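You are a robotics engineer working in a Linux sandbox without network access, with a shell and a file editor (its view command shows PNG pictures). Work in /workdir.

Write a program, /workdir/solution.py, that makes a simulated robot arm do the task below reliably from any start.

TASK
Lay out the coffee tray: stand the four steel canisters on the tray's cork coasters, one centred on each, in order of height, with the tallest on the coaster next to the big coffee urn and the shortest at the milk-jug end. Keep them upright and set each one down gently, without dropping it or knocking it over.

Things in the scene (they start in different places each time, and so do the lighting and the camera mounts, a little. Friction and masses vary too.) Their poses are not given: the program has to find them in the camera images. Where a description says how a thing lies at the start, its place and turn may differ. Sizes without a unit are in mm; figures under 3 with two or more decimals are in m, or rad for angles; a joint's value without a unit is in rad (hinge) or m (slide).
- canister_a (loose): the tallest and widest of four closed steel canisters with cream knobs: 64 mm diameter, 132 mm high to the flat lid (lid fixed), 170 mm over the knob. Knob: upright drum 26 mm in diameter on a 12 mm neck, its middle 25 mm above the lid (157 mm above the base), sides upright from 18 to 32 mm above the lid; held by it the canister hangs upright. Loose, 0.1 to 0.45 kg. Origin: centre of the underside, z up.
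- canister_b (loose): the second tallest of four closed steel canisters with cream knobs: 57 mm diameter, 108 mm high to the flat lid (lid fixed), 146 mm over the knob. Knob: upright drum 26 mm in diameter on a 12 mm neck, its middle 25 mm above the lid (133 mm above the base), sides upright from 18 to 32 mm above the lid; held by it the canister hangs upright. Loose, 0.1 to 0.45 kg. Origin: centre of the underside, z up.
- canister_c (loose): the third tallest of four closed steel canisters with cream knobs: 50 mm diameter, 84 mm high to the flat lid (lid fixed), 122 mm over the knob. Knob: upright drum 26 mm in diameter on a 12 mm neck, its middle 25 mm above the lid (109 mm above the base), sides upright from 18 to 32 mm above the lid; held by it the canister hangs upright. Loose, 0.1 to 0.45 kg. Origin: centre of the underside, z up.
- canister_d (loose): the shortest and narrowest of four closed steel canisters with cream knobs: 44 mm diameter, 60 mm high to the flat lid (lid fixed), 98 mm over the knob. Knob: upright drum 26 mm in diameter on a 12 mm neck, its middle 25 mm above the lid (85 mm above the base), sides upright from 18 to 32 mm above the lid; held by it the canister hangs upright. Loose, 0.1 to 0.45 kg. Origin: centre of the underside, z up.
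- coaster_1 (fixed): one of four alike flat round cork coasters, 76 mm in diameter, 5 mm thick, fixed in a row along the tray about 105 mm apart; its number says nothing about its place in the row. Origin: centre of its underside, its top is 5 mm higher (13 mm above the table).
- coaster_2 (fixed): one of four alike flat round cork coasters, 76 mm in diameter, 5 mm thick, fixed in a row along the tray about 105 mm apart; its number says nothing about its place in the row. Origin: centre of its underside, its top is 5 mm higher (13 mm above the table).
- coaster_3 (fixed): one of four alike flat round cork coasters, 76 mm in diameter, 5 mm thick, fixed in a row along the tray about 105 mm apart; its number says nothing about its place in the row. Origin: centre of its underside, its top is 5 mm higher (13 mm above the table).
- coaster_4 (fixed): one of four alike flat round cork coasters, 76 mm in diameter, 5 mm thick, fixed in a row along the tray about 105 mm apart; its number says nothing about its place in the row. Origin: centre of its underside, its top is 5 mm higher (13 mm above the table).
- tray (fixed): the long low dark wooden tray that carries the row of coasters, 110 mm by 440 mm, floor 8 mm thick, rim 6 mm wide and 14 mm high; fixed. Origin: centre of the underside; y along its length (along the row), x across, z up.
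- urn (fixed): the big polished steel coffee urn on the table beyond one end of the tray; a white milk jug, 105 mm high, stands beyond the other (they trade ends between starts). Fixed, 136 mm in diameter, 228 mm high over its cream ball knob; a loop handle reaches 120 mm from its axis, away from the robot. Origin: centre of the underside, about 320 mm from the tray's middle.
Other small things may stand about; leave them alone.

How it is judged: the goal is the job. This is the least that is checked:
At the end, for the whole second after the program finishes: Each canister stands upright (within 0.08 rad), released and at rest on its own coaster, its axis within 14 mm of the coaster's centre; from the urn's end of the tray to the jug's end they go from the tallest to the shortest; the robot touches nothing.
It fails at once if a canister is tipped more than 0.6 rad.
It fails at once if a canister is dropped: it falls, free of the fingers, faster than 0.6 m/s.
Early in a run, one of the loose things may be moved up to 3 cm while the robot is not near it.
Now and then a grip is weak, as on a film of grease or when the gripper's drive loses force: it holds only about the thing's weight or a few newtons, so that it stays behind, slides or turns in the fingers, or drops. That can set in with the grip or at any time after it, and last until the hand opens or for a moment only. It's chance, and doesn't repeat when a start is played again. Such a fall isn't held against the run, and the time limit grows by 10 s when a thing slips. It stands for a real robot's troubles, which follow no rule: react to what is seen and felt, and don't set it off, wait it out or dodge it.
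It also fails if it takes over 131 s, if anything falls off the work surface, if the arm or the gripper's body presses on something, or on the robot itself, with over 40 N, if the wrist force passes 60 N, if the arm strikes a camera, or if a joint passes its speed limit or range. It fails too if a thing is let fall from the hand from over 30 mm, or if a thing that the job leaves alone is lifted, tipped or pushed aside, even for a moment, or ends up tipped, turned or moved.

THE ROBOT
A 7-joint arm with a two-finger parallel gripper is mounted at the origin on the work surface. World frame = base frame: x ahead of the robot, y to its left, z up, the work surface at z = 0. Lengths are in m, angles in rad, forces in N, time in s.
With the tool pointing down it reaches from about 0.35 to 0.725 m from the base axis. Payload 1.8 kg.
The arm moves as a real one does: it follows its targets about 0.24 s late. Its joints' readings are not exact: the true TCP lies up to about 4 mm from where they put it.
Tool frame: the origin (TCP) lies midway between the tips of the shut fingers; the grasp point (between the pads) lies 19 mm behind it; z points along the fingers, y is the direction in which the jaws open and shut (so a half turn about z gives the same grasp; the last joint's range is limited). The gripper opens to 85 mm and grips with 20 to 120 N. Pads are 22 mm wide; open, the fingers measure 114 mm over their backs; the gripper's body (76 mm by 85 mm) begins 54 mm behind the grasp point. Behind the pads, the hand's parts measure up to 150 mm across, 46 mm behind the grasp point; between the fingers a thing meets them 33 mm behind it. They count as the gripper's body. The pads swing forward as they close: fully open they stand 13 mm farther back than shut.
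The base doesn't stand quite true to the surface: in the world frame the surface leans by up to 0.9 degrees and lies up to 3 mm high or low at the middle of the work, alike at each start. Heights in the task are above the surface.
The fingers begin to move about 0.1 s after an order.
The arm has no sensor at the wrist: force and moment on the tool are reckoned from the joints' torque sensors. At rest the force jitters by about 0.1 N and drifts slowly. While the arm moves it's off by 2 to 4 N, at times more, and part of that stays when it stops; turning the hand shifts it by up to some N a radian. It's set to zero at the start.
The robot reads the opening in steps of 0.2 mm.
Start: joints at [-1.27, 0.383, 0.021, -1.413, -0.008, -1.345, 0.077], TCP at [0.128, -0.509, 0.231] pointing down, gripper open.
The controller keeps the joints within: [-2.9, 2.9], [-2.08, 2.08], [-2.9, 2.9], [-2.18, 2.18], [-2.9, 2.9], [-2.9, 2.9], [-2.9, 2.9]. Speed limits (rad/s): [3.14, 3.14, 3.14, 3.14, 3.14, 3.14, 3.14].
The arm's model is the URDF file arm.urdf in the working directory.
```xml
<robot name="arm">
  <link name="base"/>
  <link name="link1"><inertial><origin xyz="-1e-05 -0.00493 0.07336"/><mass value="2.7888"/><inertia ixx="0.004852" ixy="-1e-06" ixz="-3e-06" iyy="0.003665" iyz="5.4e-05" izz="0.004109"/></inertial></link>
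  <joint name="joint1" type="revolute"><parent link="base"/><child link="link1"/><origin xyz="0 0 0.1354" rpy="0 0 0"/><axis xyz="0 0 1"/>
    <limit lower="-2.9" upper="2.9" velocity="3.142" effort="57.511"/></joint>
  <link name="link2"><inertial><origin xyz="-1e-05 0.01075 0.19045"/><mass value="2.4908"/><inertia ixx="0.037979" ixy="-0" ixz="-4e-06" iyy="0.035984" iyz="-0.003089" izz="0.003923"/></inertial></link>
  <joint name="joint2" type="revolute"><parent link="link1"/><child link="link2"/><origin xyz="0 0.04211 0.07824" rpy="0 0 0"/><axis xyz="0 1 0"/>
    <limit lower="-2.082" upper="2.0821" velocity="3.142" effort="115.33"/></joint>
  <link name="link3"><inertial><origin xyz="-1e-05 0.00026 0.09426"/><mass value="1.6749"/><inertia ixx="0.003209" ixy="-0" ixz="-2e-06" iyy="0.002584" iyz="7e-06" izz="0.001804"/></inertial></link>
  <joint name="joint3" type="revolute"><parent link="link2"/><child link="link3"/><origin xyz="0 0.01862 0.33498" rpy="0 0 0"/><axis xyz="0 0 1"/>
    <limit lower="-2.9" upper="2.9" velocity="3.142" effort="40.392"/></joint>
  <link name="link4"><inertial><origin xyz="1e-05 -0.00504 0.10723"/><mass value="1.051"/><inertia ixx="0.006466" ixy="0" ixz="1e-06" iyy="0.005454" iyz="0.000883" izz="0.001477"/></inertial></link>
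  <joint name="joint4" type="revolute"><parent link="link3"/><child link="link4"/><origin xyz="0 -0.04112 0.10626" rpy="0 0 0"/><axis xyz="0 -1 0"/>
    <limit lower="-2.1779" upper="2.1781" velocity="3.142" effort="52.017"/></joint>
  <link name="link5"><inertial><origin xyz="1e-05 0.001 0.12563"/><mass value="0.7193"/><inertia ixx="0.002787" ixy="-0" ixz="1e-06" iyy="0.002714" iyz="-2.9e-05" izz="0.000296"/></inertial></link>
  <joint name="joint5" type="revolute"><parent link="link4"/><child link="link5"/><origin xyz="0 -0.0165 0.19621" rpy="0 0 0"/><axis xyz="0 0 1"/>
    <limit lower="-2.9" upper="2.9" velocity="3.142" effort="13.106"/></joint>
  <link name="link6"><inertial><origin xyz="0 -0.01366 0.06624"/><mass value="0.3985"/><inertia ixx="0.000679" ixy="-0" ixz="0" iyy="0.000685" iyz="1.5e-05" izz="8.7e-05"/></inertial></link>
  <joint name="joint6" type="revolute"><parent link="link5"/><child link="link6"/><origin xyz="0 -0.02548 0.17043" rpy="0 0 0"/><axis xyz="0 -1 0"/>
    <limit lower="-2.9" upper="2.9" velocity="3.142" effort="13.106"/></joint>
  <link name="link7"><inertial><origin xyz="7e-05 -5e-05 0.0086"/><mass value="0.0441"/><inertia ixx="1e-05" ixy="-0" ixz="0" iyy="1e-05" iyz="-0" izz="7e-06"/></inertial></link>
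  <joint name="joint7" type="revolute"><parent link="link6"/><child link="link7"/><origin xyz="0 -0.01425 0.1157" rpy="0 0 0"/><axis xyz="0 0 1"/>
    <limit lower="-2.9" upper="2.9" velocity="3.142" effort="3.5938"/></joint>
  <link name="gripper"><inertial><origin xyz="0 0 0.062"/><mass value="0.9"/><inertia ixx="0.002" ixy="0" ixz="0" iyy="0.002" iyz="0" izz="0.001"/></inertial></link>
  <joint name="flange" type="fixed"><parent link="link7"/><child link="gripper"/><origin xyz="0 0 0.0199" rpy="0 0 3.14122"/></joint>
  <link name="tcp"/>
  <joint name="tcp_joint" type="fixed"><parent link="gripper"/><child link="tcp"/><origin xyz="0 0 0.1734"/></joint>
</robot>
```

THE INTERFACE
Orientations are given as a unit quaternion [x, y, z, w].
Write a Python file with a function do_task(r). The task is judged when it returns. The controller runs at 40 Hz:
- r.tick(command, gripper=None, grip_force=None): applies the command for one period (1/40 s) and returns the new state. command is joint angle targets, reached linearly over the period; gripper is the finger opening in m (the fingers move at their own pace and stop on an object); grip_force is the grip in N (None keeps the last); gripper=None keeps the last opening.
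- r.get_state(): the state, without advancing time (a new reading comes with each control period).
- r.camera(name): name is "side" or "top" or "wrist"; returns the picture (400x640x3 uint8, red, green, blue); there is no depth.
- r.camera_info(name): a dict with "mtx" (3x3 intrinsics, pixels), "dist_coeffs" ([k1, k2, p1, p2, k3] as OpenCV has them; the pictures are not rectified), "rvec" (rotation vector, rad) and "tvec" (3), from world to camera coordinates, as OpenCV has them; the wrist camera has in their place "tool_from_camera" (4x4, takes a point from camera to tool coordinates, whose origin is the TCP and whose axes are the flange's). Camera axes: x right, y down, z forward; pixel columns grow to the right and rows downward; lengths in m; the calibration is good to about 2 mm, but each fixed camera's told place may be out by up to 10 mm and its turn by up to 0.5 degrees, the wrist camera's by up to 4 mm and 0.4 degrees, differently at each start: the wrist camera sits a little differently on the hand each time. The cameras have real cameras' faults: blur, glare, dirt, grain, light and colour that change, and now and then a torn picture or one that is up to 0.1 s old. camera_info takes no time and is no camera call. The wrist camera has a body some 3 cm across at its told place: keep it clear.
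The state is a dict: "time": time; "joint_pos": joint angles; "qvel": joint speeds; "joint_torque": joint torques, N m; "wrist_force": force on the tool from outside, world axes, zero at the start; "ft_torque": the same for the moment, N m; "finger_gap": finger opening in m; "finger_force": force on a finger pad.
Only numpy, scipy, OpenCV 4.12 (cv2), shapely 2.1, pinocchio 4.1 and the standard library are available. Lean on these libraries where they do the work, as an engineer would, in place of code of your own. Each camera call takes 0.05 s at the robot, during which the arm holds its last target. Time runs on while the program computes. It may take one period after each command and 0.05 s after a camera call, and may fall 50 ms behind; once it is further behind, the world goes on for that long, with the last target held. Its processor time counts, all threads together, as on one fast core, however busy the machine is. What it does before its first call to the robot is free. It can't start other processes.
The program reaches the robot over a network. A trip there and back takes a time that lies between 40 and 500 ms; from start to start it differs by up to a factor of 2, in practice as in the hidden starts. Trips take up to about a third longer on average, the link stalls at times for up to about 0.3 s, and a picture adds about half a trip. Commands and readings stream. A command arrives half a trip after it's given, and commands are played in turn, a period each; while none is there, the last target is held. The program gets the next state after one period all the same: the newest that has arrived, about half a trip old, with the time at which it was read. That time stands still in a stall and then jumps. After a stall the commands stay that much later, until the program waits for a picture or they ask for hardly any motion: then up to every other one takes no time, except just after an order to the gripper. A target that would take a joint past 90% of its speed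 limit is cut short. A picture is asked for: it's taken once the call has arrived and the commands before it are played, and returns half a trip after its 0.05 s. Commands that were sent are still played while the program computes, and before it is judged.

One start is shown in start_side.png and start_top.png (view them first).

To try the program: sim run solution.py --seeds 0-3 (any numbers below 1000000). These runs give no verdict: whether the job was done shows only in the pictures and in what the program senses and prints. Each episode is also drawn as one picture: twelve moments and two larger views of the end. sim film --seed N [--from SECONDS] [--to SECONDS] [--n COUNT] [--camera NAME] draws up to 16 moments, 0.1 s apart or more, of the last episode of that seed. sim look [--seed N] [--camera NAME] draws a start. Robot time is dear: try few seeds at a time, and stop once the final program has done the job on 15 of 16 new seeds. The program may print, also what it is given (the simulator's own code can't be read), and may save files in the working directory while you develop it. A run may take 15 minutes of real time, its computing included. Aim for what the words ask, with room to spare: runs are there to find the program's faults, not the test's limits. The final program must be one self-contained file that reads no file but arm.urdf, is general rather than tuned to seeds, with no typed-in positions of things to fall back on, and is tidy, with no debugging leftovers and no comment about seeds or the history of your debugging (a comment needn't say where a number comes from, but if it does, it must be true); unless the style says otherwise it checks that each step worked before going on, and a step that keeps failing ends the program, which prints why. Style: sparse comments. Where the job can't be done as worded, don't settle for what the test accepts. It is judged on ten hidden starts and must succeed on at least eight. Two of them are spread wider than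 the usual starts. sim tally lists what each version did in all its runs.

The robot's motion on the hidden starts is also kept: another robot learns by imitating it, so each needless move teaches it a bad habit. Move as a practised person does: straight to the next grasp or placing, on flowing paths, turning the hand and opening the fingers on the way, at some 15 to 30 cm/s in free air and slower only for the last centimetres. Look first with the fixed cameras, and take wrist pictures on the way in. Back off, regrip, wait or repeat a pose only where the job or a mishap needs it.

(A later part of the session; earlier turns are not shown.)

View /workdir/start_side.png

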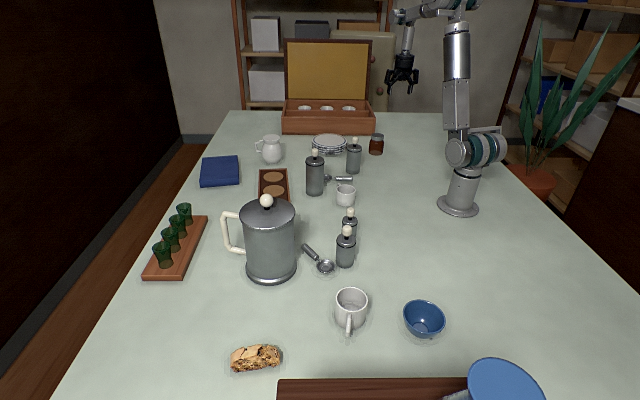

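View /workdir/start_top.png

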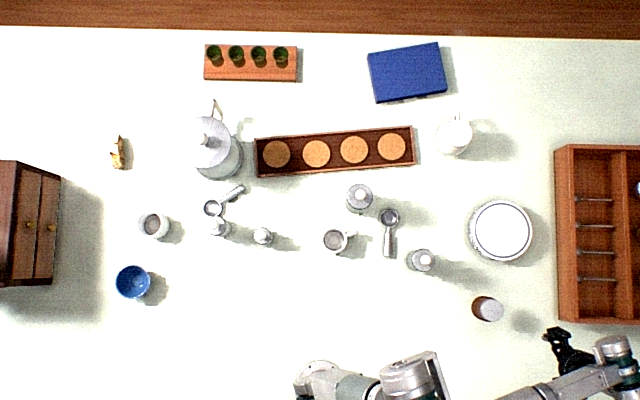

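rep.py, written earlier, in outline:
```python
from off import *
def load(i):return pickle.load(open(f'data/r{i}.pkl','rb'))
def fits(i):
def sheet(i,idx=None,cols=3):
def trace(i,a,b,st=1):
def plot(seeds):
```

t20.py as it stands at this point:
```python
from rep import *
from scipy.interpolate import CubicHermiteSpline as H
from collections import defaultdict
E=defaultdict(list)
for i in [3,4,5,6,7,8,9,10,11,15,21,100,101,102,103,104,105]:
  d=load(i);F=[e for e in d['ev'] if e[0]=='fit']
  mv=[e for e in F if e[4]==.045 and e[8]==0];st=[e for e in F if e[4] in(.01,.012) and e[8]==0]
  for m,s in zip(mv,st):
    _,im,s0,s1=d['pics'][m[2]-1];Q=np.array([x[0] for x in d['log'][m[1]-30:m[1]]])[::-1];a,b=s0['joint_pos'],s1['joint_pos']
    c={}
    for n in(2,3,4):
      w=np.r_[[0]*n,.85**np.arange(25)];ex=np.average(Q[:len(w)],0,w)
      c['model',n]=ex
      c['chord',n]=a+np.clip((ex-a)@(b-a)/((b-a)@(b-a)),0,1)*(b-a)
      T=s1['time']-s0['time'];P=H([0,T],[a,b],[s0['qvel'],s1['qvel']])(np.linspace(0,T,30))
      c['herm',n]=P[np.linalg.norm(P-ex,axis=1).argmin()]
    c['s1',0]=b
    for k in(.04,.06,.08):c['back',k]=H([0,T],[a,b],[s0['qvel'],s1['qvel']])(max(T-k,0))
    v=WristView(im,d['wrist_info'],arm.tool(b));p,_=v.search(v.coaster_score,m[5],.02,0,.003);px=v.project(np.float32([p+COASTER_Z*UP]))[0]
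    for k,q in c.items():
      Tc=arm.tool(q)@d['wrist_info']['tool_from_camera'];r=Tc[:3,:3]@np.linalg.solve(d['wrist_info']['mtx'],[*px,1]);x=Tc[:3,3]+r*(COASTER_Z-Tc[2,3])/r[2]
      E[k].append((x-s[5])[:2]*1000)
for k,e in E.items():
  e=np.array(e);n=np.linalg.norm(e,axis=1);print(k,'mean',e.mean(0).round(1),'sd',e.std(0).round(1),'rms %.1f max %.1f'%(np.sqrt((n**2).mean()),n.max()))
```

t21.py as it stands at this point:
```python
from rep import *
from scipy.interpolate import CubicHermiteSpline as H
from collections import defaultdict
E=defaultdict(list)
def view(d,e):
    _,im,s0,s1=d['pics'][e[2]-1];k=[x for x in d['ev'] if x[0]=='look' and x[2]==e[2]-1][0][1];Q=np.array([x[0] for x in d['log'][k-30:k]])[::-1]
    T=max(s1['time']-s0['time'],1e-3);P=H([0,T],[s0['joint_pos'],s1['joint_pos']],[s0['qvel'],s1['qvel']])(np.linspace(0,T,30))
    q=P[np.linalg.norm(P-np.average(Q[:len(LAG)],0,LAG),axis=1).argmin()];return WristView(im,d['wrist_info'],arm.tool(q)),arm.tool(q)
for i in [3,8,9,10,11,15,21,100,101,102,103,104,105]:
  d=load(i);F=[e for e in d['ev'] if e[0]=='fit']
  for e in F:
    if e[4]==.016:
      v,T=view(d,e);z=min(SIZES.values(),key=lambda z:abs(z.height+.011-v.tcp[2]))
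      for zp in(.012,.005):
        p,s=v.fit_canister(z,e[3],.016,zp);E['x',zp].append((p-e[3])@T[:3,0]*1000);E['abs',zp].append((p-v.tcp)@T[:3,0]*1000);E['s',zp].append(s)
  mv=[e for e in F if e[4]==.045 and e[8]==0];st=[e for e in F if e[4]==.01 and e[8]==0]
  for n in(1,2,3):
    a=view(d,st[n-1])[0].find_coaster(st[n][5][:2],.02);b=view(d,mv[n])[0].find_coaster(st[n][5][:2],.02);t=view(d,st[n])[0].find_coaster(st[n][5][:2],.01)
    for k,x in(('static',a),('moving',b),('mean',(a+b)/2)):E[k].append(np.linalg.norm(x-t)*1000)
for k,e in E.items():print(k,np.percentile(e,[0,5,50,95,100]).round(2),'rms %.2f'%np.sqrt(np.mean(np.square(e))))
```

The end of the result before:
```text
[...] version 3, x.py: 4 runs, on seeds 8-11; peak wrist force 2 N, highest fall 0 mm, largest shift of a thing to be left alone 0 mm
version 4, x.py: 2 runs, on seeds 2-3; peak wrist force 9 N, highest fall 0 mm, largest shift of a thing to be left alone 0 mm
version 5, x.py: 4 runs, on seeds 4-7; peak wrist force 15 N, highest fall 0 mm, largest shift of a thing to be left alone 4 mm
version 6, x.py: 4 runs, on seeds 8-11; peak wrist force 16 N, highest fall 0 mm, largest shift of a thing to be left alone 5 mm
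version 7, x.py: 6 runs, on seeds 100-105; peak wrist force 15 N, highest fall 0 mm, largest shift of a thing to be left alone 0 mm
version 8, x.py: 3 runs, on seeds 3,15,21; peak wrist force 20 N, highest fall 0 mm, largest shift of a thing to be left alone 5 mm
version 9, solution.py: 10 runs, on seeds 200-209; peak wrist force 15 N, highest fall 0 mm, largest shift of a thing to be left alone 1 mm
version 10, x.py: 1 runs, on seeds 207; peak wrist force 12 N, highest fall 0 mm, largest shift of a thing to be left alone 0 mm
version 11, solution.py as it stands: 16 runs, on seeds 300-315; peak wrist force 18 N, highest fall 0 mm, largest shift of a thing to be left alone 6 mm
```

```bash
cd /workdir && sed -n 285,550p solution.py
```

```bash
cd /workdir && cat > t20.py <<'E'
from rep import *
import sys
for i in map(int,sys.argv[1:]):
    d=load(i)
    for e in d['ev']:
        if e[0]=='place':
            k=e[1];L=d['log'][k-1:k+45]
            P=np.array([arm.tool(s['joint_pos'])[:3,3] for _,_,s in L]);C=np.array([arm.tool(q)[:3,3] for q,_,_ in L])
            u=P[0,:2]/np.linalg.norm(P[0,:2]);v=np.array([-u[1],u[0]])
            D=(P-P[0])*1000;z=np.maximum.accumulate(D[:,2])
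            zz=[1,3,6,10,20,30,45,60]
            print(i,'r=%.2f'%np.linalg.norm(P[0,:2]),'cmd-act',((C[0]-P[0])[:2]@u*1000).round(1),((C[0]-P[0])[2]*1000).round(1),'rad',np.interp(zz,z,D[:,:2]@u).round(1),'tan',np.interp(zz,z,D[:,:2]@v).round(1))
E
python t20.py 3 9 4 100 101 102 207
```

```text
def peaks(scores, count, apart):
    found = []
    for _ in range(count):
        found.append(peak(scores))
        scores = scores * ~near(found[-1][0], apart)
    return found


def shifted(scores, by):
    return cv2.warpAffine(scores, np.float32([[1, 0, by[1] / STEP], [0, 1, by[0] / STEP]]), scores.shape[::-1])


def spread(scores, dx, dy):
    """The best score within dx, dy of each place, discounted with distance."""
    for axis, reach in enumerate((dx, dy)):
        discount = -0.15 * np.linspace(-1, 1, 2 * round(reach / STEP) + 1) ** 2
        scores = ndimage.grey_dilation(scores, structure=np.expand_dims(discount, 1 - axis))
    return scores


Tray = namedtuple("Tray", "score centre along coasters")


def find_tray(view):
    """The best fit of the row of coasters, the tray's rim and the urn beyond one end."""
    ahead = (GRID[..., 0] > 0.35) & (RADIUS < 0.9)
    redness = score_map(lambda p: np.float32([1, 0, -1]) @ view.colour(p[:, None]), ahead)
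    discs = score_map(view.coaster_score, ndimage.binary_dilation(redness > 0.2, iterations=2))
    loose = spread(discs, 0.008, 0.012)
    fits = []
    for heading in np.pi / 2 + np.arange(-0.6, 0.6, 0.02):
        along = np.array([np.cos(heading), np.sin(heading)])
        row = sum(shifted(loose, s * along) for s in ROW).ravel() / len(ROW)
        best = np.flatnonzero(row >= max(0.1, 0.75 * row.max()))[:2000]
        if not len(best):
            continue
        centres = GRID.reshape(-1, 3)[best]
        scores = row[best] + view.match(tray_outline(centres, along), view.warm)
        fits += [(score, np.float64(centre[:2]), along) for score, centre in zip(scores, centres) if score > 0.3]
    trays = []
    for score, centre, along in sorted(fits, key=lambda fit: -fit[0])[:600]:
        if len(trays) < 3 and all(np.linalg.norm(centre - t.centre) > 0.04 for t in trays):
            urn = max(score_map(view.urn_score, near(centre + s * along, 0.03)).max() for s in (-URN_OUT, URN_OUT))
            coasters = [peak(discs * near(centre + s * along, 0.02)) for s in ROW]
            trays.append(Tray(score + urn, centre, along, coasters))
    return max(trays, key=lambda t: t.score, default=Tray(0, None, None, []))


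def assign_canisters(maps):
    """The best place for each size, no two alike, and whether any rival choice comes close."""
    choices = [c for c in itertools.product(*(peaks(m, 5, 0.03) for m in maps))
               if all(distance(p[0], q[0]) > 0.055 for p, q in itertools.combinations(c, 2))]
    if not choices:
        raise Failure("the fixed cameras do not show four canisters")
    choices.sort(key=lambda c: -sum(score for _, score in c))
    best, total = choices[0], sum(score for _, score in choices[0])
    rivals = [c for c in choices if sum(score for _, score in c) > total - 0.25]
    sure = [score > 1.8 and all(distance(c[k][0], xy) < 0.04 for c in rivals) for k, (xy, score) in enumerate(best)]
    return [xy for xy, _ in best], sure


class Scene:
    """What is known of where things stand. Each coaster goes by the name of its canister."""

    def __init__(self, r):
        top = FixedView(r, "top", TOP_CUE_WEIGHTS)
        side = FixedView(r, "side", SIDE_CUE_WEIGHTS)
        top_tray, side_tray = find_tray(top), find_tray(side)
        top_works = top_tray.score > 1.2
        tray = top_tray if top_works else side_tray
        if tray.score < 0.8:
            raise Failure("the fixed cameras do not show the tray")
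        shifts = [p - q for p, _ in tray.coasters for q, score in side_tray.coasters
                  if score > 0.6 and distance(p, q) < 0.045]
        side_shift = np.mean(shifts, 0) if shifts else np.zeros(2)

        def fused(score, where):
            both = spread(shifted(score_map(lambda p: score(side, p), where), side_shift), 0.012, 0.02).clip(0)
            if top_works:
                both += spread(score_map(lambda p: score(top, p), where), 0.004, 0.004).clip(0)
            return both

        ends = [peak(fused(FixedView.urn_score, near(tray.centre + s * tray.along, 0.06))) for s in (-URN_OUT, URN_OUT)]
        if abs(ends[0][1] - ends[1][1]) < 0.08:
            raise Failure("cannot tell at which end the urn stands")
        urn_end = int(ends[1][1] > ends[0][1])
        self.centre, self.along = tray.centre, tray.along * (1 - 2 * urn_end)
        self.urn, self.jug = ends[urn_end][0], self.centre + URN_OUT * self.along
        coasters = [xy if score > 0.6 else tray.centre + s * tray.along for (xy, score), s in zip(tray.coasters, ROW)]
        self.coasters = dict(zip(SIZES, coasters[::1 - 2 * urn_end]))
        self.measured = set()

        free = (RADIUS > 0.3) & (RADIUS < 0.76) & ~self.on_tray(GRID, 0.01) & ~near(self.urn, 0.07)
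        free &= (GRID[..., :2] - self.centre) @ [tray.along[1], -tray.along[0]] < 0
        places, sure = assign_canisters([fused(lambda view, p: view.canister_score(p, size), free)
                                         for size in SIZES.values()])
        self.canisters = dict(zip(SIZES, places))
        self.doubtful = {name for name, ok in zip(SIZES, sure) if not ok}
        self.placed = set()

    def next_canister(self):
        # Tallest first, so that whatever still stands about is lower than the hand.
        return next((name for name in SIZES if name not in self.placed), None)

    def update(self, found):
        for name, xy in self.canisters.items():
            if name not in found and any(distance(xy, other) < 0.04 for other in found.values()):
                self.doubtful.add(name)
        for name, xy in found.items():
            self.canisters[name] = xy
            self.doubtful.discard(name)
            off_centre = distance(xy, self.coasters[name])
            if off_centre > 0.012:
                self.placed.discard(name)
            elif off_centre < 0.005 and name in self.measured:
                self.placed.add(name)

    def correct_coaster(self, name, xy):
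        """Close sightings of a coaster are averaged; those not yet sighted share the first one's correction."""
        shift = xy - self.coasters[name]
        if name in self.measured:
            self.coasters[name] = self.coasters[name] + shift / 2
            return
        for other in SIZES.keys() - self.measured:
            self.coasters[other] = self.coasters[other] + shift
        self.measured.add(name)

    def on_tray(self, points, margin=0.0):
        d = points[..., :2] - self.centre
        return ((np.abs(d @ self.along) < TRAY_HALF[0] + margin)
                & (np.abs(d @ [self.along[1], -self.along[0]]) < TRAY_HALF[1] + margin))

    def floor(self, xy):
        return np.r_[xy, COASTER_Z if self.on_tray(xy, 0.01) else 0.0]

    def base(self, name):
        return self.floor(self.canisters[name])

    def obstacles(self, without=None):
        """Upright cylinders, with margins: x, y, radius, top."""
        rows = [(*self.urn, URN.radius + 0.025, URN.height + 0.025), (*self.urn, 0.045, URN_TOP + 0.015),
                (*self.jug, JUG.radius + 0.03, JUG.height + 0.015)]
        for name, size in SIZES.items():
            if name != without:
                x, y, z = self.base(name)
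                margin = 0.015 if name in self.placed else 0.04
                rows += [(x, y, size.radius + margin, z + size.height + 0.012),
                         (x, y, KNOB_R + margin, z + size.height + KNOB_TOP + 0.018)]
        return np.array(rows)


# Poses are x, y, z of the TCP and the heading of the camera's side of the downward hand.

# Upright cylinders that cover the hand: tool x, tool y, radius, height of the underside over the TCP.
HAND = np.array([(0, 0.036, 0.014, 0), (0, -0.036, 0.014, 0), (0, 0.045, 0.028, 0.04), (0, -0.045, 0.028, 0.04),
                 (0, 0, 0.05, 0.052), (0.072, 0.022, 0.03, 0.08)])


def outward(pose):
    return np.array([np.cos(pose[3]), np.sin(pose[3]), 0, 0])


def gaps(poses, parts, obstacles):
    """Sideways and upward gaps for each pose, part and obstacle."""
    c, s = np.cos(poses[:, 3:]), np.sin(poses[:, 3:])
    centres = poses[:, None, :2] + np.stack([c * parts[:, 0] + s * parts[:, 1], s * parts[:, 0] - c * parts[:, 1]], -1)
    return (distance(centres[:, :, None], obstacles) - parts[:, 2, None] - obstacles[:, 2],
            poses[:, 2, None, None] + parts[:, 3, None] - obstacles[:, 3])


def facing_pose(point, obstacles):
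    """The pose at point whose heading is nearest to straight out and leaves the hand room."""
    turns = np.arange(-1.8, 1.81, 0.15)
    poses = np.c_[np.tile(point, (len(turns), 1)), np.arctan2(point[1], point[0]) + turns]
    overlap = (-np.maximum(*gaps(poses, HAND, obstacles))).clip(0).sum((1, 2))
    return poses[np.argmin(np.abs(turns) + 150 * overlap)]


def rounded(points, blends):
    """A line through the points with its corners rounded, sampled every 4 mm or less."""
    t = np.linspace(0, 1, 80)[:, None]
    pieces = [points[:1]]
    for a, b, c, (before, after) in zip(points, points[1:], points[2:], blends):
        pieces.append(b + (1 - t) ** 2 * before * unit(a - b) + t ** 2 * after * unit(c - b))
    line = np.vstack(pieces + [points[-1:]])
    s = np.r_[0, np.linalg.norm(np.diff(line, axis=0), axis=1).cumsum()]
    samples = np.linspace(0, s[-1], int(s[-1] / 0.004) + 4)
    return np.stack([np.interp(samples, s, x) for x in line.T], -1)


def with_heading(line, start, end):
    u = np.linspace(0, 1, len(line))
    return np.c_[line, start[3] + (end[3] - start[3]) * u * u * (3 - 2 * u)]


def arch(start, end, rise, drop, height, bow, blend):
    a, b = np.r_[start[:2], height], np.r_[end[:2], height]
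    middle = (a + b) / 2 + bow * unit(np.cross(UP, b - a))
    leg = np.linalg.norm(middle - a)
    blend = min(blend, leg * (0.5 if bow else 1))
    blends = [(height - start[2] - rise, blend), (leg - blend,) * 2, (blend, height - end[2] - drop)]
    return with_heading(rounded(np.array([start[:3], a, middle, b, end[:3]]), blends), start, end)


def route(start, end, rise, drop, obstacles, carried=None):
    """The shortest clear arch that leaves straight up for rise and arrives straight down for drop."""
    parts = HAND if carried is None else np.vstack([HAND, (0, 0, carried.radius, -carried.height - TIP_OVER_LID)])
    side, up = gaps(np.array([start, end]), parts, obstacles)
    allowed = np.where(up < 0, side - 0.002, 0).min(0).clip(max=0)
    inner = min(MIN_RADIUS, np.hypot(*start[:2]), np.hypot(*end[:2]))

    def intrusion(path):
        side, up = gaps(path, parts, obstacles)
        radius = np.hypot(path[:, 0], path[:, 1])
        between = np.minimum(distance(path, start) - 0.01, distance(path, end) - 0.025)
        return max(0, np.minimum(allowed - side, -up).max(), (inner - radius).max(),
                   np.minimum(between, CLUTTER_H - path[:, 2] - parts[:, 3].min()).max(),
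                   5 * (np.hypot(radius, path[:, 2] + WRIST_ABOVE_TCP - SHOULDER_Z).max() - MAX_STRETCH))

    lowest = max(start[2] + rise + (0.015 if rise else 0), end[2] + drop + (0.035 if drop else 0))
    best = (np.inf, None, None)
    for bow in (0, 0.04, -0.04, 0.08, -0.08, 0.13, -0.13, 0.2, -0.2):
        for height, blend in itertools.product(lowest + np.arange(0, 0.2, 0.012), (0.12, 0.05)):
            path = arch(start, end, rise, drop, height, bow, blend)
            length = np.linalg.norm(np.diff(path[:, :3], axis=0), axis=1).sum() + 0.5 * (height - lowest)
            if length > best[0]:
                break
            depth = intrusion(path[::2])
            if length + 30 * depth < best[0]:
                best = (length + 30 * depth, depth, path)
    if best[1] > 0.02:
        raise Failure("no clear path for the hand")
    return best[2]


def glide(start, end, clear=0.0):
    """A short move whose sideways part ends early; with clear, that far above the end."""
    u = np.linspace(0, 1, 24)[:, None]
    v = np.minimum(1, u / 0.75)
    if not clear:
        path = start + (end - start) * v * v * (3 - 2 * v)
        path[:, 2:3] = start[2] + (end[2] - start[2]) * u
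        return path
    corner = np.r_[end[:2], end[2] + clear]
    blend = (0.5 * np.linalg.norm(corner - start[:3]), 0.5 * clear)
    return with_heading(rounded(np.array([start[:3], corner, end[:3]]), [blend]), start, end)


class Arm:
    def __init__(self, r):
        self.model = pin.buildModelFromUrdf("arm.urdf")
        self.data = self.model.createData()
        self.frame = self.model.getFrameId("tcp")
        self.r = r
        self.camera = r.camera_info("wrist")
        self.state = r.get_state()
        self.q = np.array(self.state["joint_pos"])
        tool = self.tool(self.q)
        self.goal = np.r_[tool[:3, 3], np.arctan2(tool[1, 0], tool[0, 0])]
        self.sent = deque([self.q] * len(LAG), len(LAG))
        self.holding = False

    def tool(self, q):
        pin.framesForwardKinematics(self.model, self.data, q)
        return self.data.oMf[self.frame].homogeneous.copy()
```

```text
3 r=0.41 cmd-act 0.0 -0.2 rad [-1.7 -3.3 -4.4 -4.7 -2.7 -0.5  0.5  1.6] tan [ 0.5  0.7  0.6  0.4  0.2 -0.  -2.2 -8.3]
3 r=0.43 cmd-act 0.0 -0.2 rad [-2.5 -4.3 -5.  -4.3 -1.4 -0.1  0.8  4. ] tan [0.5 0.8 0.8 0.7 0.2 0.3 1.8 3.7]
3 r=0.52 cmd-act -0.4 -0.4 rad [-3.2 -4.6 -5.3 -5.  -3.  -1.1  1.4  4.7] tan [-0.3 -0.6 -0.9 -1.4 -2.1 -2.5 -3.2 -4.6]
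3 r=0.63 cmd-act 0.0 -0.3 rad [-3.6 -4.6 -5.2 -4.7 -2.4 -1.  -1.3 -1.8] tan [ 0.2  0.5  0.4  0.2  0.4  0.3  0.  -0. ]
9 r=0.53 cmd-act 0.1 0.0 rad [-1.8 -2.2 -2.1 -1.8 -1.  -0.   2.   4.7] tan [ 0.2  0.2  0.1 -0.  -0.3 -0.6 -1.3 -1. ]
9 r=0.53 cmd-act -0.1 -0.3 rad [-2.4 -3.2 -3.7 -3.9 -2.9 -1.7  0.6  4.2] tan [ 1.3  2.   2.1  1.7  0.8  0.1 -0.4  2.9]
9 r=0.49 cmd-act -0.1 -0.2 rad [-2.3 -3.8 -4.7 -4.2 -1.5 -0.   0.1  1.5] tan [ 0.   0.2 -0.3 -1.1 -1.8 -2.3 -2.2  5.6]
9 r=0.49 cmd-act -0.2 -0.3 rad [-2.6 -4.4 -5.2 -4.5 -1.6 -0.4  0.3  2.2] tan [-0.5 -0.5 -0.7 -0.8 -1.  -1.  -2.2 -9. ]
9 r=0.46 cmd-act -0.4 -0.3 rad [-2.4 -4.  -4.8 -4.1 -2.3 -1.  -1.1 -1.9] tan [-0.  -0.2 -0.3 -0.4 -0.7 -0.6 -2.7 -8.8]
9 r=0.45 cmd-act -0.2 -0.3 rad [-0.5 -1.5 -2.9 -4.  -0.5 -1.4 -0.8 -1.3] tan [-0.  -0.1 -0.3 -0.4 -0.1  0.3 -1.7 -7.2]
4 r=0.47 cmd-act 0.5 -0.2 rad [-2.8 -3.8 -4.6 -4.9 -3.1 -0.3  2.7  6.9] tan [1.8 2.9 3.6 3.7 3.9 4.9 6.  8.2]
4 r=0.46 cmd-act -0.3 -0.3 rad [-2.  -2.7 -3.  -2.9 -2.  -1.1  0.8  4.3] tan [-0.  -0.  -0.1 -0.1 -0.1  0.  -2.  -6.8]
4 r=0.46 cmd-act -0.2 -0.3 rad [-1.9 -2.6 -3.  -2.8 -1.8 -1.   0.8  4.3] tan [ 0.2  0.2  0.1  0.1  0.1  0.2 -0.7 -5.9]
4 r=0.46 cmd-act -0.3 -0.3 rad [-2.6 -4.3 -5.  -4.5 -1.7 -0.1  0.7  4. ] tan [ 0.3  0.6  0.5  0.3  0.   0.1 -0.6 -6.3]
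4 r=0.45 cmd-act -0.2 -0.3 rad [-2.5 -4.2 -5.3 -4.5 -1.3 -0.5 -0.5  0.8] tan [0.8 1.4 1.6 1.3 1.1 0.9 3.5 9.9]
4 r=0.52 cmd-act 0.0 0.3 rad [-2.5 -3.7 -4.4 -4.7 -3.3 -1.4 -1.4 -2.1] tan [ 0.6  0.6  0.3 -0.1 -0.   0.2 -1.1 -9.3]
100 r=0.49 cmd-act 0.0 -0.1 rad [-3.9 -5.6 -5.5 -4.6 -1.2  0.2  1.3  5.9] tan [ 0.7  0.9  0.4 -0.3 -0.9 -1.1 -0.6  1.7]
100 r=0.58 cmd-act -0.1 -0.2 rad [-3.6 -4.8 -5.4 -4.9 -2.4 -1.2 -2.5 -4.4] tan [-0.5 -0.3 -0.3 -0.5 -0.6 -0.4 -2.  -8.6]
100 r=0.55 cmd-act -0.2 -0.3 rad [-4.1 -5.5 -5.6 -4.7 -2.2 -1.3 -2.7 -5.8] tan [ 0.5  0.4  0.1  0.  -0.1 -0.4  1.7  7.1]
100 r=0.43 cmd-act -0.1 -0.2 rad [-4.  -5.4 -5.8 -4.8 -2.2 -0.9  0.8  4.3] tan [-0.2 -0.5 -0.7 -0.7 -0.7 -0.5 -1.4 -6.8]
101 r=0.53 cmd-act 0.0 -0.2 rad [-3.9 -5.3 -6.  -5.4 -2.9 -1.1 -2.1 -3.1] tan [ 0.8  1.2  1.4  1.3  0.6 -0.4 -2.6 -8.9]
101 r=0.43 cmd-act -0.0 -0.4 rad [-2.4 -4.1 -5.1 -4.6 -1.8 -0.1  0.7  3.9] tan [ 0.3  0.4  0.2 -0.1 -0.4 -0.3  0.2  6.2]
101 r=0.45 cmd-act -0.3 -0.4 rad [-2.5 -4.5 -5.4 -4.7 -1.7 -0.6 -0.4  0.6] tan [ 0.7  1.3  1.4  1.2  0.7  0.7  4.1 10. ]
101 r=0.49 cmd-act -0.6 -0.4 rad [-4.  -5.7 -5.8 -4.8 -2.  -1.1 -0.6  0.5] tan [ 0.1  0.2 -0.1 -0.4 -0.5 -0.7 -3.4 -9.9]
102 r=0.49 cmd-act -0.2 -0.1 rad [-2.4 -3.8 -4.9 -4.3 -1.7  0.3  1.9  6.3] tan [ 0.1  0.1 -0.3 -0.8 -1.3 -1.5 -1.6  0.9]
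102 r=0.51 cmd-act 0.1 1.0 rad [-0.  -1.2 -2.5 -3.2 -1.8 -0.3  1.8  6.7] tan [ 0.1 -0.  -0.  -0.1 -0.1 -0.2 -0.1  0.2]
102 r=0.55 cmd-act -0.1 -0.2 rad [-3.9 -5.5 -5.9 -5.2 -2.2 -0.7 -0.   2.4] tan [-0.   0.3  0.3  0.1 -0.2 -0.9 -3.2 -9.6]
102 r=0.44 cmd-act -0.8 -0.3 rad [-4.2 -6.  -6.  -4.9 -2.2 -1.2  0.   3.6] tan [ 0.3  0.1 -0.3 -0.4 -0.4 -0.2  0.7  3.4]
207 r=0.56 cmd-act 0.0 -0.3 rad [-3.6 -5.  -5.7 -5.3 -3.  -1.  -2.  -3.5] tan [ 0.9  1.7  2.   2.   2.   1.4 -0.4 -6.5]
207 r=0.57 cmd-act -0.0 -0.2 rad [-3.6 -4.9 -5.4 -4.8 -2.  -0.4  0.1  1.6] tan [0.6 1.  1.1 1.  1.1 1.3 2.4 8.8]
207 r=0.55 cmd-act -0.1 -0.5 rad [-4.6 -6.  -6.1 -4.8 -1.6 -0.5  0.4  4. ] tan [ 1.7  2.1  2.   1.7  2.1  2.5  3.2 -1.5]
207 r=0.50 cmd-act -0.1 -0.3 rad [-3.8 -4.3 -4.2 -3.6 -2.  -0.7  0.1  1.1] tan [0.7 0.6 0.3 0.2 0.6 0.8 3.4 9.4]
```

```bash
cd /workdir && cat > t21.py <<'E'
from rep import *
import sys
np.set_printoptions(linewidth=220,suppress=True)
i,n=map(int,sys.argv[1:3])
d=load(i)
k=[e[1] for e in d['ev'] if e[0]=='place'][n]
L=d['log'][k-1:k+40]
q0=L[0][2]['joint_pos'];T0=arm.tool(q0);u=np.r_[T0[:2,3]/np.linalg.norm(T0[:2,3]),0]
for q,g,s in L:
    T=arm.tool(s['joint_pos']);b=(T@[0,0,.12,1]-T0@[0,0,.12,1])[:3]*1000;p=(T[:3,3]-T0[:3,3])*1000
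    print('%.3f'%s['time'],((q-q0)[[0,1,3,5]]*1000).round(1),((np.array(s['joint_pos'])-q0)[[0,1,3,5]]*1000).round(1),'tcp %.1f %.1f base %.1f'%(p@u,p[2],b@u),s['wrist_force'].round(1),np.array(s['joint_torque'])[[1,3,5]].round(1))
E
python t21.py 100 0; python t21.py 3 3
```

```text
6.500 [-3.8  0.1  0.   0.4] [0. 0. 0. 0.] tcp 0.0 0.0 base 0.0 [0.  0.8 0.6] [-11.1   4.2   0.6]
6.617 [-3.8 -0.9  1.4 -1.9] [-1.  -0.   0.1 -0. ] tcp -0.0 0.0 base -0.0 [0.4 1.3 2.1] [-10.9   4.2   0.5]
6.650 [-3.8 -1.9  2.7 -4.2] [-1.  -0.1  0.1 -0. ] tcp -0.0 0.0 base -0.0 [0.4 1.5 2.1] [-10.9   4.2   0.5]
6.675 [-3.8 -2.8  4.1 -6.5] [-1.  -0.1  0.1 -0. ] tcp -0.0 0.0 base -0.0 [0.5 1.4 2.1] [-10.8   4.1   0.5]
6.700 [-3.8 -3.8  5.5 -8.8] [-1.  -0.   0.1  0. ] tcp 0.0 -0.0 base 0.0 [0.6 1.4 2.2] [-10.8   4.1   0.5]
6.717 [ -3.8  -5.7   8.3 -13.6] [-1.  -0.   0.1 -0. ] tcp -0.0 -0.0 base -0.0 [0.5 1.4 2.2] [-10.8   4.2   0.4]
6.742 [ -3.8  -8.   11.7 -19.2] [-1.  -0.   0.1 -0. ] tcp -0.0 0.0 base -0.0 [0.5 1.4 2.1] [-10.8   4.1   0.5]
6.750 [ -3.9 -10.8  16.1 -26.5] [-1.  -0.   0.1 -0. ] tcp -0.0 -0.0 base -0.0 [0.5 1.4 2.1] [-10.9   4.1   0.4]
6.775 [ -3.9 -14.   21.1 -34.7] [-1.  -0.   0.1 -0. ] tcp -0.0 0.0 base -0.0 [0.6 1.4 2.1] [-11.2   4.3   0.3]
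6.817 [ -3.9 -17.6  26.9 -44. ] [-1.  -0.1  0.1 -0. ] tcp -0.0 0.0 base -0.0 [0.5 1.3 2.1] [-12.3   4.9   0. ]
6.842 [ -3.9 -21.5  33.4 -54.4] [-1.  -0.   0.1 -0. ] tcp -0.0 -0.0 base -0.0 [0.4 1.3 2.1] [-13.3   5.5  -0.4]
6.867 [ -3.9 -25.6  40.7 -65.9] [-1.  -0.   0.1 -0. ] tcp -0.0 0.0 base -0.0 [0.5 1.4 2.2] [-14.8   6.2  -0.4]
6.892 [ -3.9 -30.1  48.8 -78.5] [-1.  -0.   0.2 -0.5] tcp -0.1 0.0 base -0.2 [1.1 1.  1.7] [-16.8   7.3  -0.7]
6.908 [ -3.8 -34.5  58.3 -92.4] [-1.  -0.   0.3 -1.4] tcp -0.4 0.0 base -0.5 [1.7 1.  2.1] [-18.6   8.3  -0.8]
6.925 [  -3.4  -38.6   69.3 -107.6] [-1.  -0.1  0.3 -2.6] tcp -0.7 0.1 base -1.0 [2.2 0.9 1.4] [-20.8   8.7  -1. ]
6.975 [  -2.7  -42.1   81.7 -123.3] [-1.4 -0.   1.2 -9.7] tcp -2.6 0.3 base -3.6 [ 1.9  0.8 -2.9] [-24.5  10.8  -0.7]
6.992 [  -1.7  -44.6   94.6 -138.8] [ -1.8  -0.4   1.9 -13.1] tcp -3.3 0.6 base -4.7 [ 2.1  1.2 -3.5] [-25.1  11.2  -0.7]
7.008 [  -0.4  -46.   108.1 -153.7] [ -2.3  -1.    3.1 -17.6] tcp -4.2 1.2 base -5.9 [ 2.4  1.7 -3.7] [-25.2  11.3  -0.7]
7.033 [   1.1  -46.4  122.1 -168. ] [ -2.6  -2.6   5.7 -26.6] tcp -5.7 2.9 base -7.9 [ 0.7  2.3 -3.5] [-25.3  11.4  -0.5]
7.075 [   3.   -45.8  136.4 -181.8] [ -2.5  -6.6  11.7 -36.2] tcp -5.4 6.9 base -7.6 [ 0.8  1.6 -4.2] [-24.8  12.   -0.4]
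7.092 [   5.1  -44.2  150.9 -194.7] [ -2.5  -8.5  15.  -40.2] tcp -4.9 8.9 base -7.0 [ 1.5  1.  -4.5] [-24.9  11.7  -0.6]
7.117 [   7.5  -41.8  165.7 -207. ] [ -2.6 -11.7  20.9 -46.7] tcp -4.0 12.5 base -5.7 [ 2.1  1.3 -4.3] [-24.3  11.3  -0.9]
7.142 [  10.   -38.4  180.7 -218.7] [ -3.1 -15.2  27.4 -52.9] tcp -2.6 16.4 base -3.8 [ 0.9  1.2 -4.6] [-23.5  11.6  -0.6]
7.167 [  12.8  -34.2  196.  -229.8] [ -3.7 -18.7  34.6 -59.2] tcp -1.0 20.4 base -1.8 [ 1.7  0.8 -5. ] [-23.4  11.8  -0.7]
7.192 [  15.9  -29.1  211.7 -240.4] [ -4.2 -21.9  42.7 -69.4] tcp -0.3 24.7 base -1.0 [ 2.4  1.1 -3.9] [-23.4  10.8  -1. ]
7.217 [  19.2  -23.1  227.9 -250.6] [ -4.2 -25.1  51.2 -80.9] tcp 0.1 29.2 base -0.5 [ 2.   1.4 -4.1] [-22.9  11.4  -0.8]
7.250 [  22.7  -16.2  244.5 -260.3] [ -3.8 -28.9  63.6 -97.5] tcp 0.8 35.3 base 0.2 [ 2.2  1.  -4.3] [-22.7  11.4  -0.8]
7.267 [  26.5   -8.4  261.8 -269.8] [  -3.7  -30.5   70.4 -106.9] tcp 0.9 38.3 base 0.2 [ 2.1  1.5 -4.1] [-22.5  11.5  -0.8]
7.292 [  30.6    0.5  279.8 -278.9] [  -3.2  -32.5   81.  -122.1] tcp 1.0 42.9 base -0.0 [ 1.2  1.4 -3.7] [-22.   11.6  -0.7]
7.325 [  34.9   10.6  298.8 -287.8] [  -1.9  -34.3   96.  -140.5] tcp 2.0 49.0 base 0.7 [ 0.9  1.6 -4. ] [-21.5  12.2  -0.5]
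7.342 [  39.6   21.8  318.5 -296.3] [  -1.2  -34.7  104.  -149.1] tcp 2.8 52.0 base 1.5 [ 0.2  1.9 -3.9] [-21.9  12.1  -0.3]
7.367 [  44.5   34.2  339.3 -304.7] [   0.1  -34.8  116.4 -161.4] tcp 4.3 56.3 base 3.1 [ 0.2  1.6 -3.4] [-20.4  12.   -0.3]
7.392 [  49.5   47.6  360.6 -312.6] [   1.7  -34.5  129.2 -173. ] tcp 6.2 60.6 base 5.1 [ 0.2  1.3 -4.6] [-15.7  12.4  -0.5]
7.425 [  54.4   61.   381.2 -319.8] [   4.2  -34.2  147.2 -188.2] tcp 9.0 66.7 base 8.2 [-0.1  1.3 -3.9] [-12.2  12.3  -0.4]
7.442 [  59.    74.2  401.  -326.4] [   5.7  -33.7  156.9 -196.6] tcp 10.5 69.9 base 9.7 [ 0.6  1.3 -3.1] [-11.   11.5  -0.5]
7.475 [  63.4   87.1  419.8 -332.3] [   9.1  -30.9  176.8 -212.1] tcp 13.9 75.4 base 13.3 [-0.1  1.1 -2.7] [-10.8  11.6  -0.3]
7.500 [  67.5   99.8  437.8 -337.6] [  11.8  -27.2  192.  -223.1] tcp 16.7 79.0 base 16.2 [ 0.3  1.5 -3. ] [-11.5  11.8  -0.4]
7.525 [  71.4  112.   454.6 -342.2] [  14.6  -22.4  207.6 -233.7] tcp 19.7 82.1 base 19.3 [-0.2  1.3 -3. ] [-11.7  11.9  -0.3]
7.542 [  75.   123.9  470.3 -346. ] [  16.6  -18.7  218.4 -240.5] tcp 21.9 84.0 base 21.5 [-0.2  2.1 -2.2] [-11.6  11.7  -0.3]
7.575 [  78.4  135.3  484.7 -349. ] [  21.1  -10.2  240.4 -253.6] tcp 26.6 87.4 base 26.2 [-0.4  1.8 -1.7] [-11.5  11.7  -0.2]
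7.600 [  81.5  146.2  497.5 -351. ] [  24.6   -2.9  257.3 -263.2] tcp 30.3 89.6 base 29.9 [-0.6  1.6 -0.6] [-11.   11.4  -0.1]
31.683 [ 0.   0.3 -0.4  0.9] [0. 0. 0. 0.] tcp 0.0 0.0 base 0.0 [-1.7 -2.   1.6] [-18.6   5.8   1. ]
31.783 [ 0.  -0.6  0.6 -1. ] [ 0.  -0.1 -0.   0.1] tcp 0.0 0.0 base 0.0 [-1.6 -2.2  1.5] [-18.3   5.8   0.9]
31.817 [ 0.  -1.6  1.6 -3. ] [ 0.  -0.1 -0.1  0.1] tcp 0.0 0.0 base 0.0 [-1.7 -2.3  1. ] [-18.2   5.8   0.9]
31.842 [ 0.  -2.5  2.7 -5. ] [ 0.  -0.1 -0.1  0.1] tcp 0.0 0.0 base 0.0 [-1.7 -2.3  1. ] [-18.2   5.8   1. ]
31.867 [ 0.  -3.5  3.7 -6.9] [ 0.  -0.1 -0.1  0.1] tcp 0.0 0.0 base 0.0 [-1.7 -2.3  1.1] [-18.1   5.7   0.9]
31.892 [  0.   -5.4   5.8 -11. ] [ 0.  -0.1 -0.1  0.1] tcp -0.0 0.0 base 0.0 [-1.6 -2.4  0.9] [-18.1   5.7   0.9]
31.917 [  0.   -7.7   8.3 -15.7] [ 0.  -0.1 -0.1  0.1] tcp -0.0 0.0 base 0.0 [-1.6 -2.3  1. ] [-18.3   5.7   0.9]
31.933 [  0.1 -10.6  11.6 -21.9] [ 0.  -0.1 -0.1  0.1] tcp 0.0 0.0 base 0.0 [-1.6 -2.3  0.8] [-18.6   5.8   0.9]
31.967 [  0.1 -13.8  15.4 -28.9] [ 0.  -0.1 -0.1  0.1] tcp 0.0 0.0 base 0.0 [-1.6 -2.2  0.9] [-19.5   6.2   0.7]
31.975 [  0.1 -17.3  19.8 -36.9] [ 0.  -0.1 -0.1  0.1] tcp 0.0 0.0 base 0.0 [-1.5 -2.2  0.8] [-19.8   6.3   0.6]
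32.017 [  0.1 -21.2  24.8 -45.8] [ 0.  -0.1 -0.1  0.1] tcp -0.0 0.0 base 0.0 [-1.5 -2.2  0.8] [-21.8   7.1   0. ]
32.033 [  0.1 -25.5  30.5 -55.8] [ 0.1 -0.1 -0.1  0.1] tcp -0.0 0.0 base 0.0 [-1.4 -2.3  0.9] [-23.    7.6   0. ]
32.067 [  0.2 -30.   36.9 -66.6] [ 0.  -0.1 -0.  -0.2] tcp -0.1 0.0 base -0.1 [-0.7 -1.6 -0.2] [-26.    9.   -0.3]
32.083 [  0.2 -35.   43.9 -78.6] [ 0.  -0.   0.  -1.1] tcp -0.3 0.0 base -0.4 [-0.6 -1.5  0.4] [-28.    9.9  -0.4]
32.125 [  0.1 -40.2  51.6 -91.5] [-0.  -0.   0.3 -6.2] tcp -1.8 0.1 base -2.5 [-0.6 -2.8 -1.8] [-31.7  11.4  -0.1]
32.142 [   0.   -45.8   59.9 -105.4] [-0.2 -0.2  0.6 -9.1] tcp -2.5 0.3 base -3.5 [-0.5 -3.  -2.9] [-33.2  12.   -0. ]
32.167 [  -0.1  -51.7   68.7 -120.1] [ -0.5  -0.9   1.6 -14.4] tcp -3.6 1.0 base -5.1 [-1.1 -2.4 -4.4] [-35.2  13.   -0. ]
32.183 [  -0.4  -57.7   77.9 -135.3] [ -0.6  -1.8   2.9 -18.6] tcp -4.3 2.0 base -6.0 [-1.3 -1.6 -5. ] [-35.6  13.1  -0.1]
32.217 [  -0.8  -63.8   87.  -150.5] [ -0.5  -4.7   6.7 -28.8] tcp -5.2 5.1 base -7.3 [-2.1 -1.8 -5. ] [-35.3  13.3   0.1]
32.242 [  -1.2  -69.9   96.  -165.6] [ -0.1  -7.8  10.4 -35.5] tcp -5.1 8.3 base -7.2 [-2.4 -3.1 -5.6] [-34.7  14.1   0.4]
32.267 [  -1.8  -76.   104.9 -180.7] [  0.1 -11.3  15.2 -41.6] tcp -4.3 12.1 base -6.1 [-2.5 -2.3 -5.3] [-34.8  13.6   0.3]
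32.283 [  -2.5  -82.1  113.5 -195.3] [  0.1 -13.9  18.7 -45.7] tcp -3.6 14.9 base -5.2 [-3.4 -2.5 -5.3] [-34.5  13.8   0.4]
32.317 [  -3.3  -88.1  121.5 -209.3] [  0.1 -19.5  26.2 -54.2] tcp -2.2 20.9 base -3.2 [-3.3 -2.8 -4.7] [-33.2  13.4   0.4]
32.333 [  -4.2  -94.   128.9 -222.6] [  0.1 -22.4  30.2 -58.8] tcp -1.4 24.0 base -2.2 [-2.9 -3.2 -5.5] [-33.7  13.8   0.5]
32.367 [  -5.3 -100.   135.6 -235.3] [  0.2 -28.4  38.8 -72.1] tcp -0.9 30.8 base -1.5 [-2.7 -3.2 -4.8] [-33.5  13.4   0.3]
32.392 [  -6.5 -105.9  141.5 -247.1] [  0.1 -33.2  45.4 -83.9] tcp -1.1 36.0 base -1.7 [-3.1 -2.5 -4.6] [-32.9  13.4   0.3]
32.400 [  -7.9 -112.   146.6 -258.3] [  0.  -34.9  47.7 -87.8] tcp -1.2 37.8 base -1.8 [-3.3 -2.8 -4.6] [-32.9  13.6   0.5]
32.442 [  -9.4 -118.1  150.7 -268.5] [  -0.   -43.4   59.6 -108.1] tcp -1.3 47.3 base -2.0 [-2.8 -2.5 -4.1] [-32.7  13.3   0.3]
32.467 [ -11.2 -124.3  153.9 -277.9] [   0.   -48.7   67.2 -120.7] tcp -1.5 53.2 base -2.1 [-2.5 -2.8 -4. ] [-32.5  13.1   0.3]
32.475 [ -13.  -130.7  156.  -286.3] [   0.1  -50.5   69.8 -125. ] tcp -1.5 55.2 base -2.1 [-2.6 -2.7 -4.2] [-32.5  13.3   0.3]
32.517 [ -15.1 -137.2  156.8 -293.7] [   0.1  -59.9   82.6 -146.7] tcp -2.1 65.5 base -2.6 [-2.7 -2.7 -4.1] [-31.9  13.2   0.3]
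32.542 [ -17.4 -143.9  156.3 -299.9] [   0.1  -65.6   90.2 -159.7] tcp -2.5 71.7 base -3.0 [-2.9 -2.3 -4.2] [-31.6  13.1   0.3]
32.567 [ -19.9 -150.8  154.4 -304.9] [  -0.2  -71.4   97.7 -172.6] tcp -3.0 77.9 base -3.5 [-2.7 -2.5 -4.1] [-31.5  13.1   0.3]
32.592 [ -22.5 -157.8  151.2 -308.7] [  -0.6  -77.2  104.7 -185.3] tcp -3.7 84.1 base -4.1 [-1.8 -2.7 -4. ] [-31.2  12.8   0.2]
32.617 [ -25.3 -164.9  146.6 -311.2] [  -1.2  -83.1  111.5 -197.7] tcp -4.5 90.1 base -4.9 [-2.5 -2.9 -3.6] [-30.8  12.9   0.3]
32.642 [ -28.3 -172.1  140.7 -312.5] [  -2.1  -89.   117.6 -209.7] tcp -5.4 96.0 base -5.8 [-2.4 -2.1 -3.4] [-30.6  12.8   0.3]
32.667 [ -31.4 -179.3  133.6 -312.6] [  -3.1  -95.1  123.2 -221.1] tcp -6.5 101.8 base -6.8 [-2.2 -2.1 -2.7] [-30.   12.4   0.2]
32.683 [ -34.7 -186.6  125.2 -311.6] [  -3.9  -99.2  126.6 -228.4] tcp -7.2 105.5 base -7.6 [-2.1 -2.5 -2.6] [-29.9  12.4   0.2]
32.708 [ -38.2 -194.1  115.5 -309.3] [  -5.3 -105.3  131.  -238.9] tcp -8.6 110.9 base -8.9 [-1.2 -1.8 -2.3] [-29.5  12.   -0. ]
32.742 [ -41.9 -201.9  104.3 -305.9] [  -7.3 -113.8  135.6 -251.6] tcp -10.5 117.8 base -10.8 [-1.6 -1.3 -1.9] [-29.   11.7  -0. ]
32.767 [ -46.1 -210.2   91.3 -301.1] [  -9.  -120.2  137.9 -260.2] tcp -12.2 122.5 base -12.4 [-1.4 -1.7 -2.7] [-29.4  12.1   0.1]
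```

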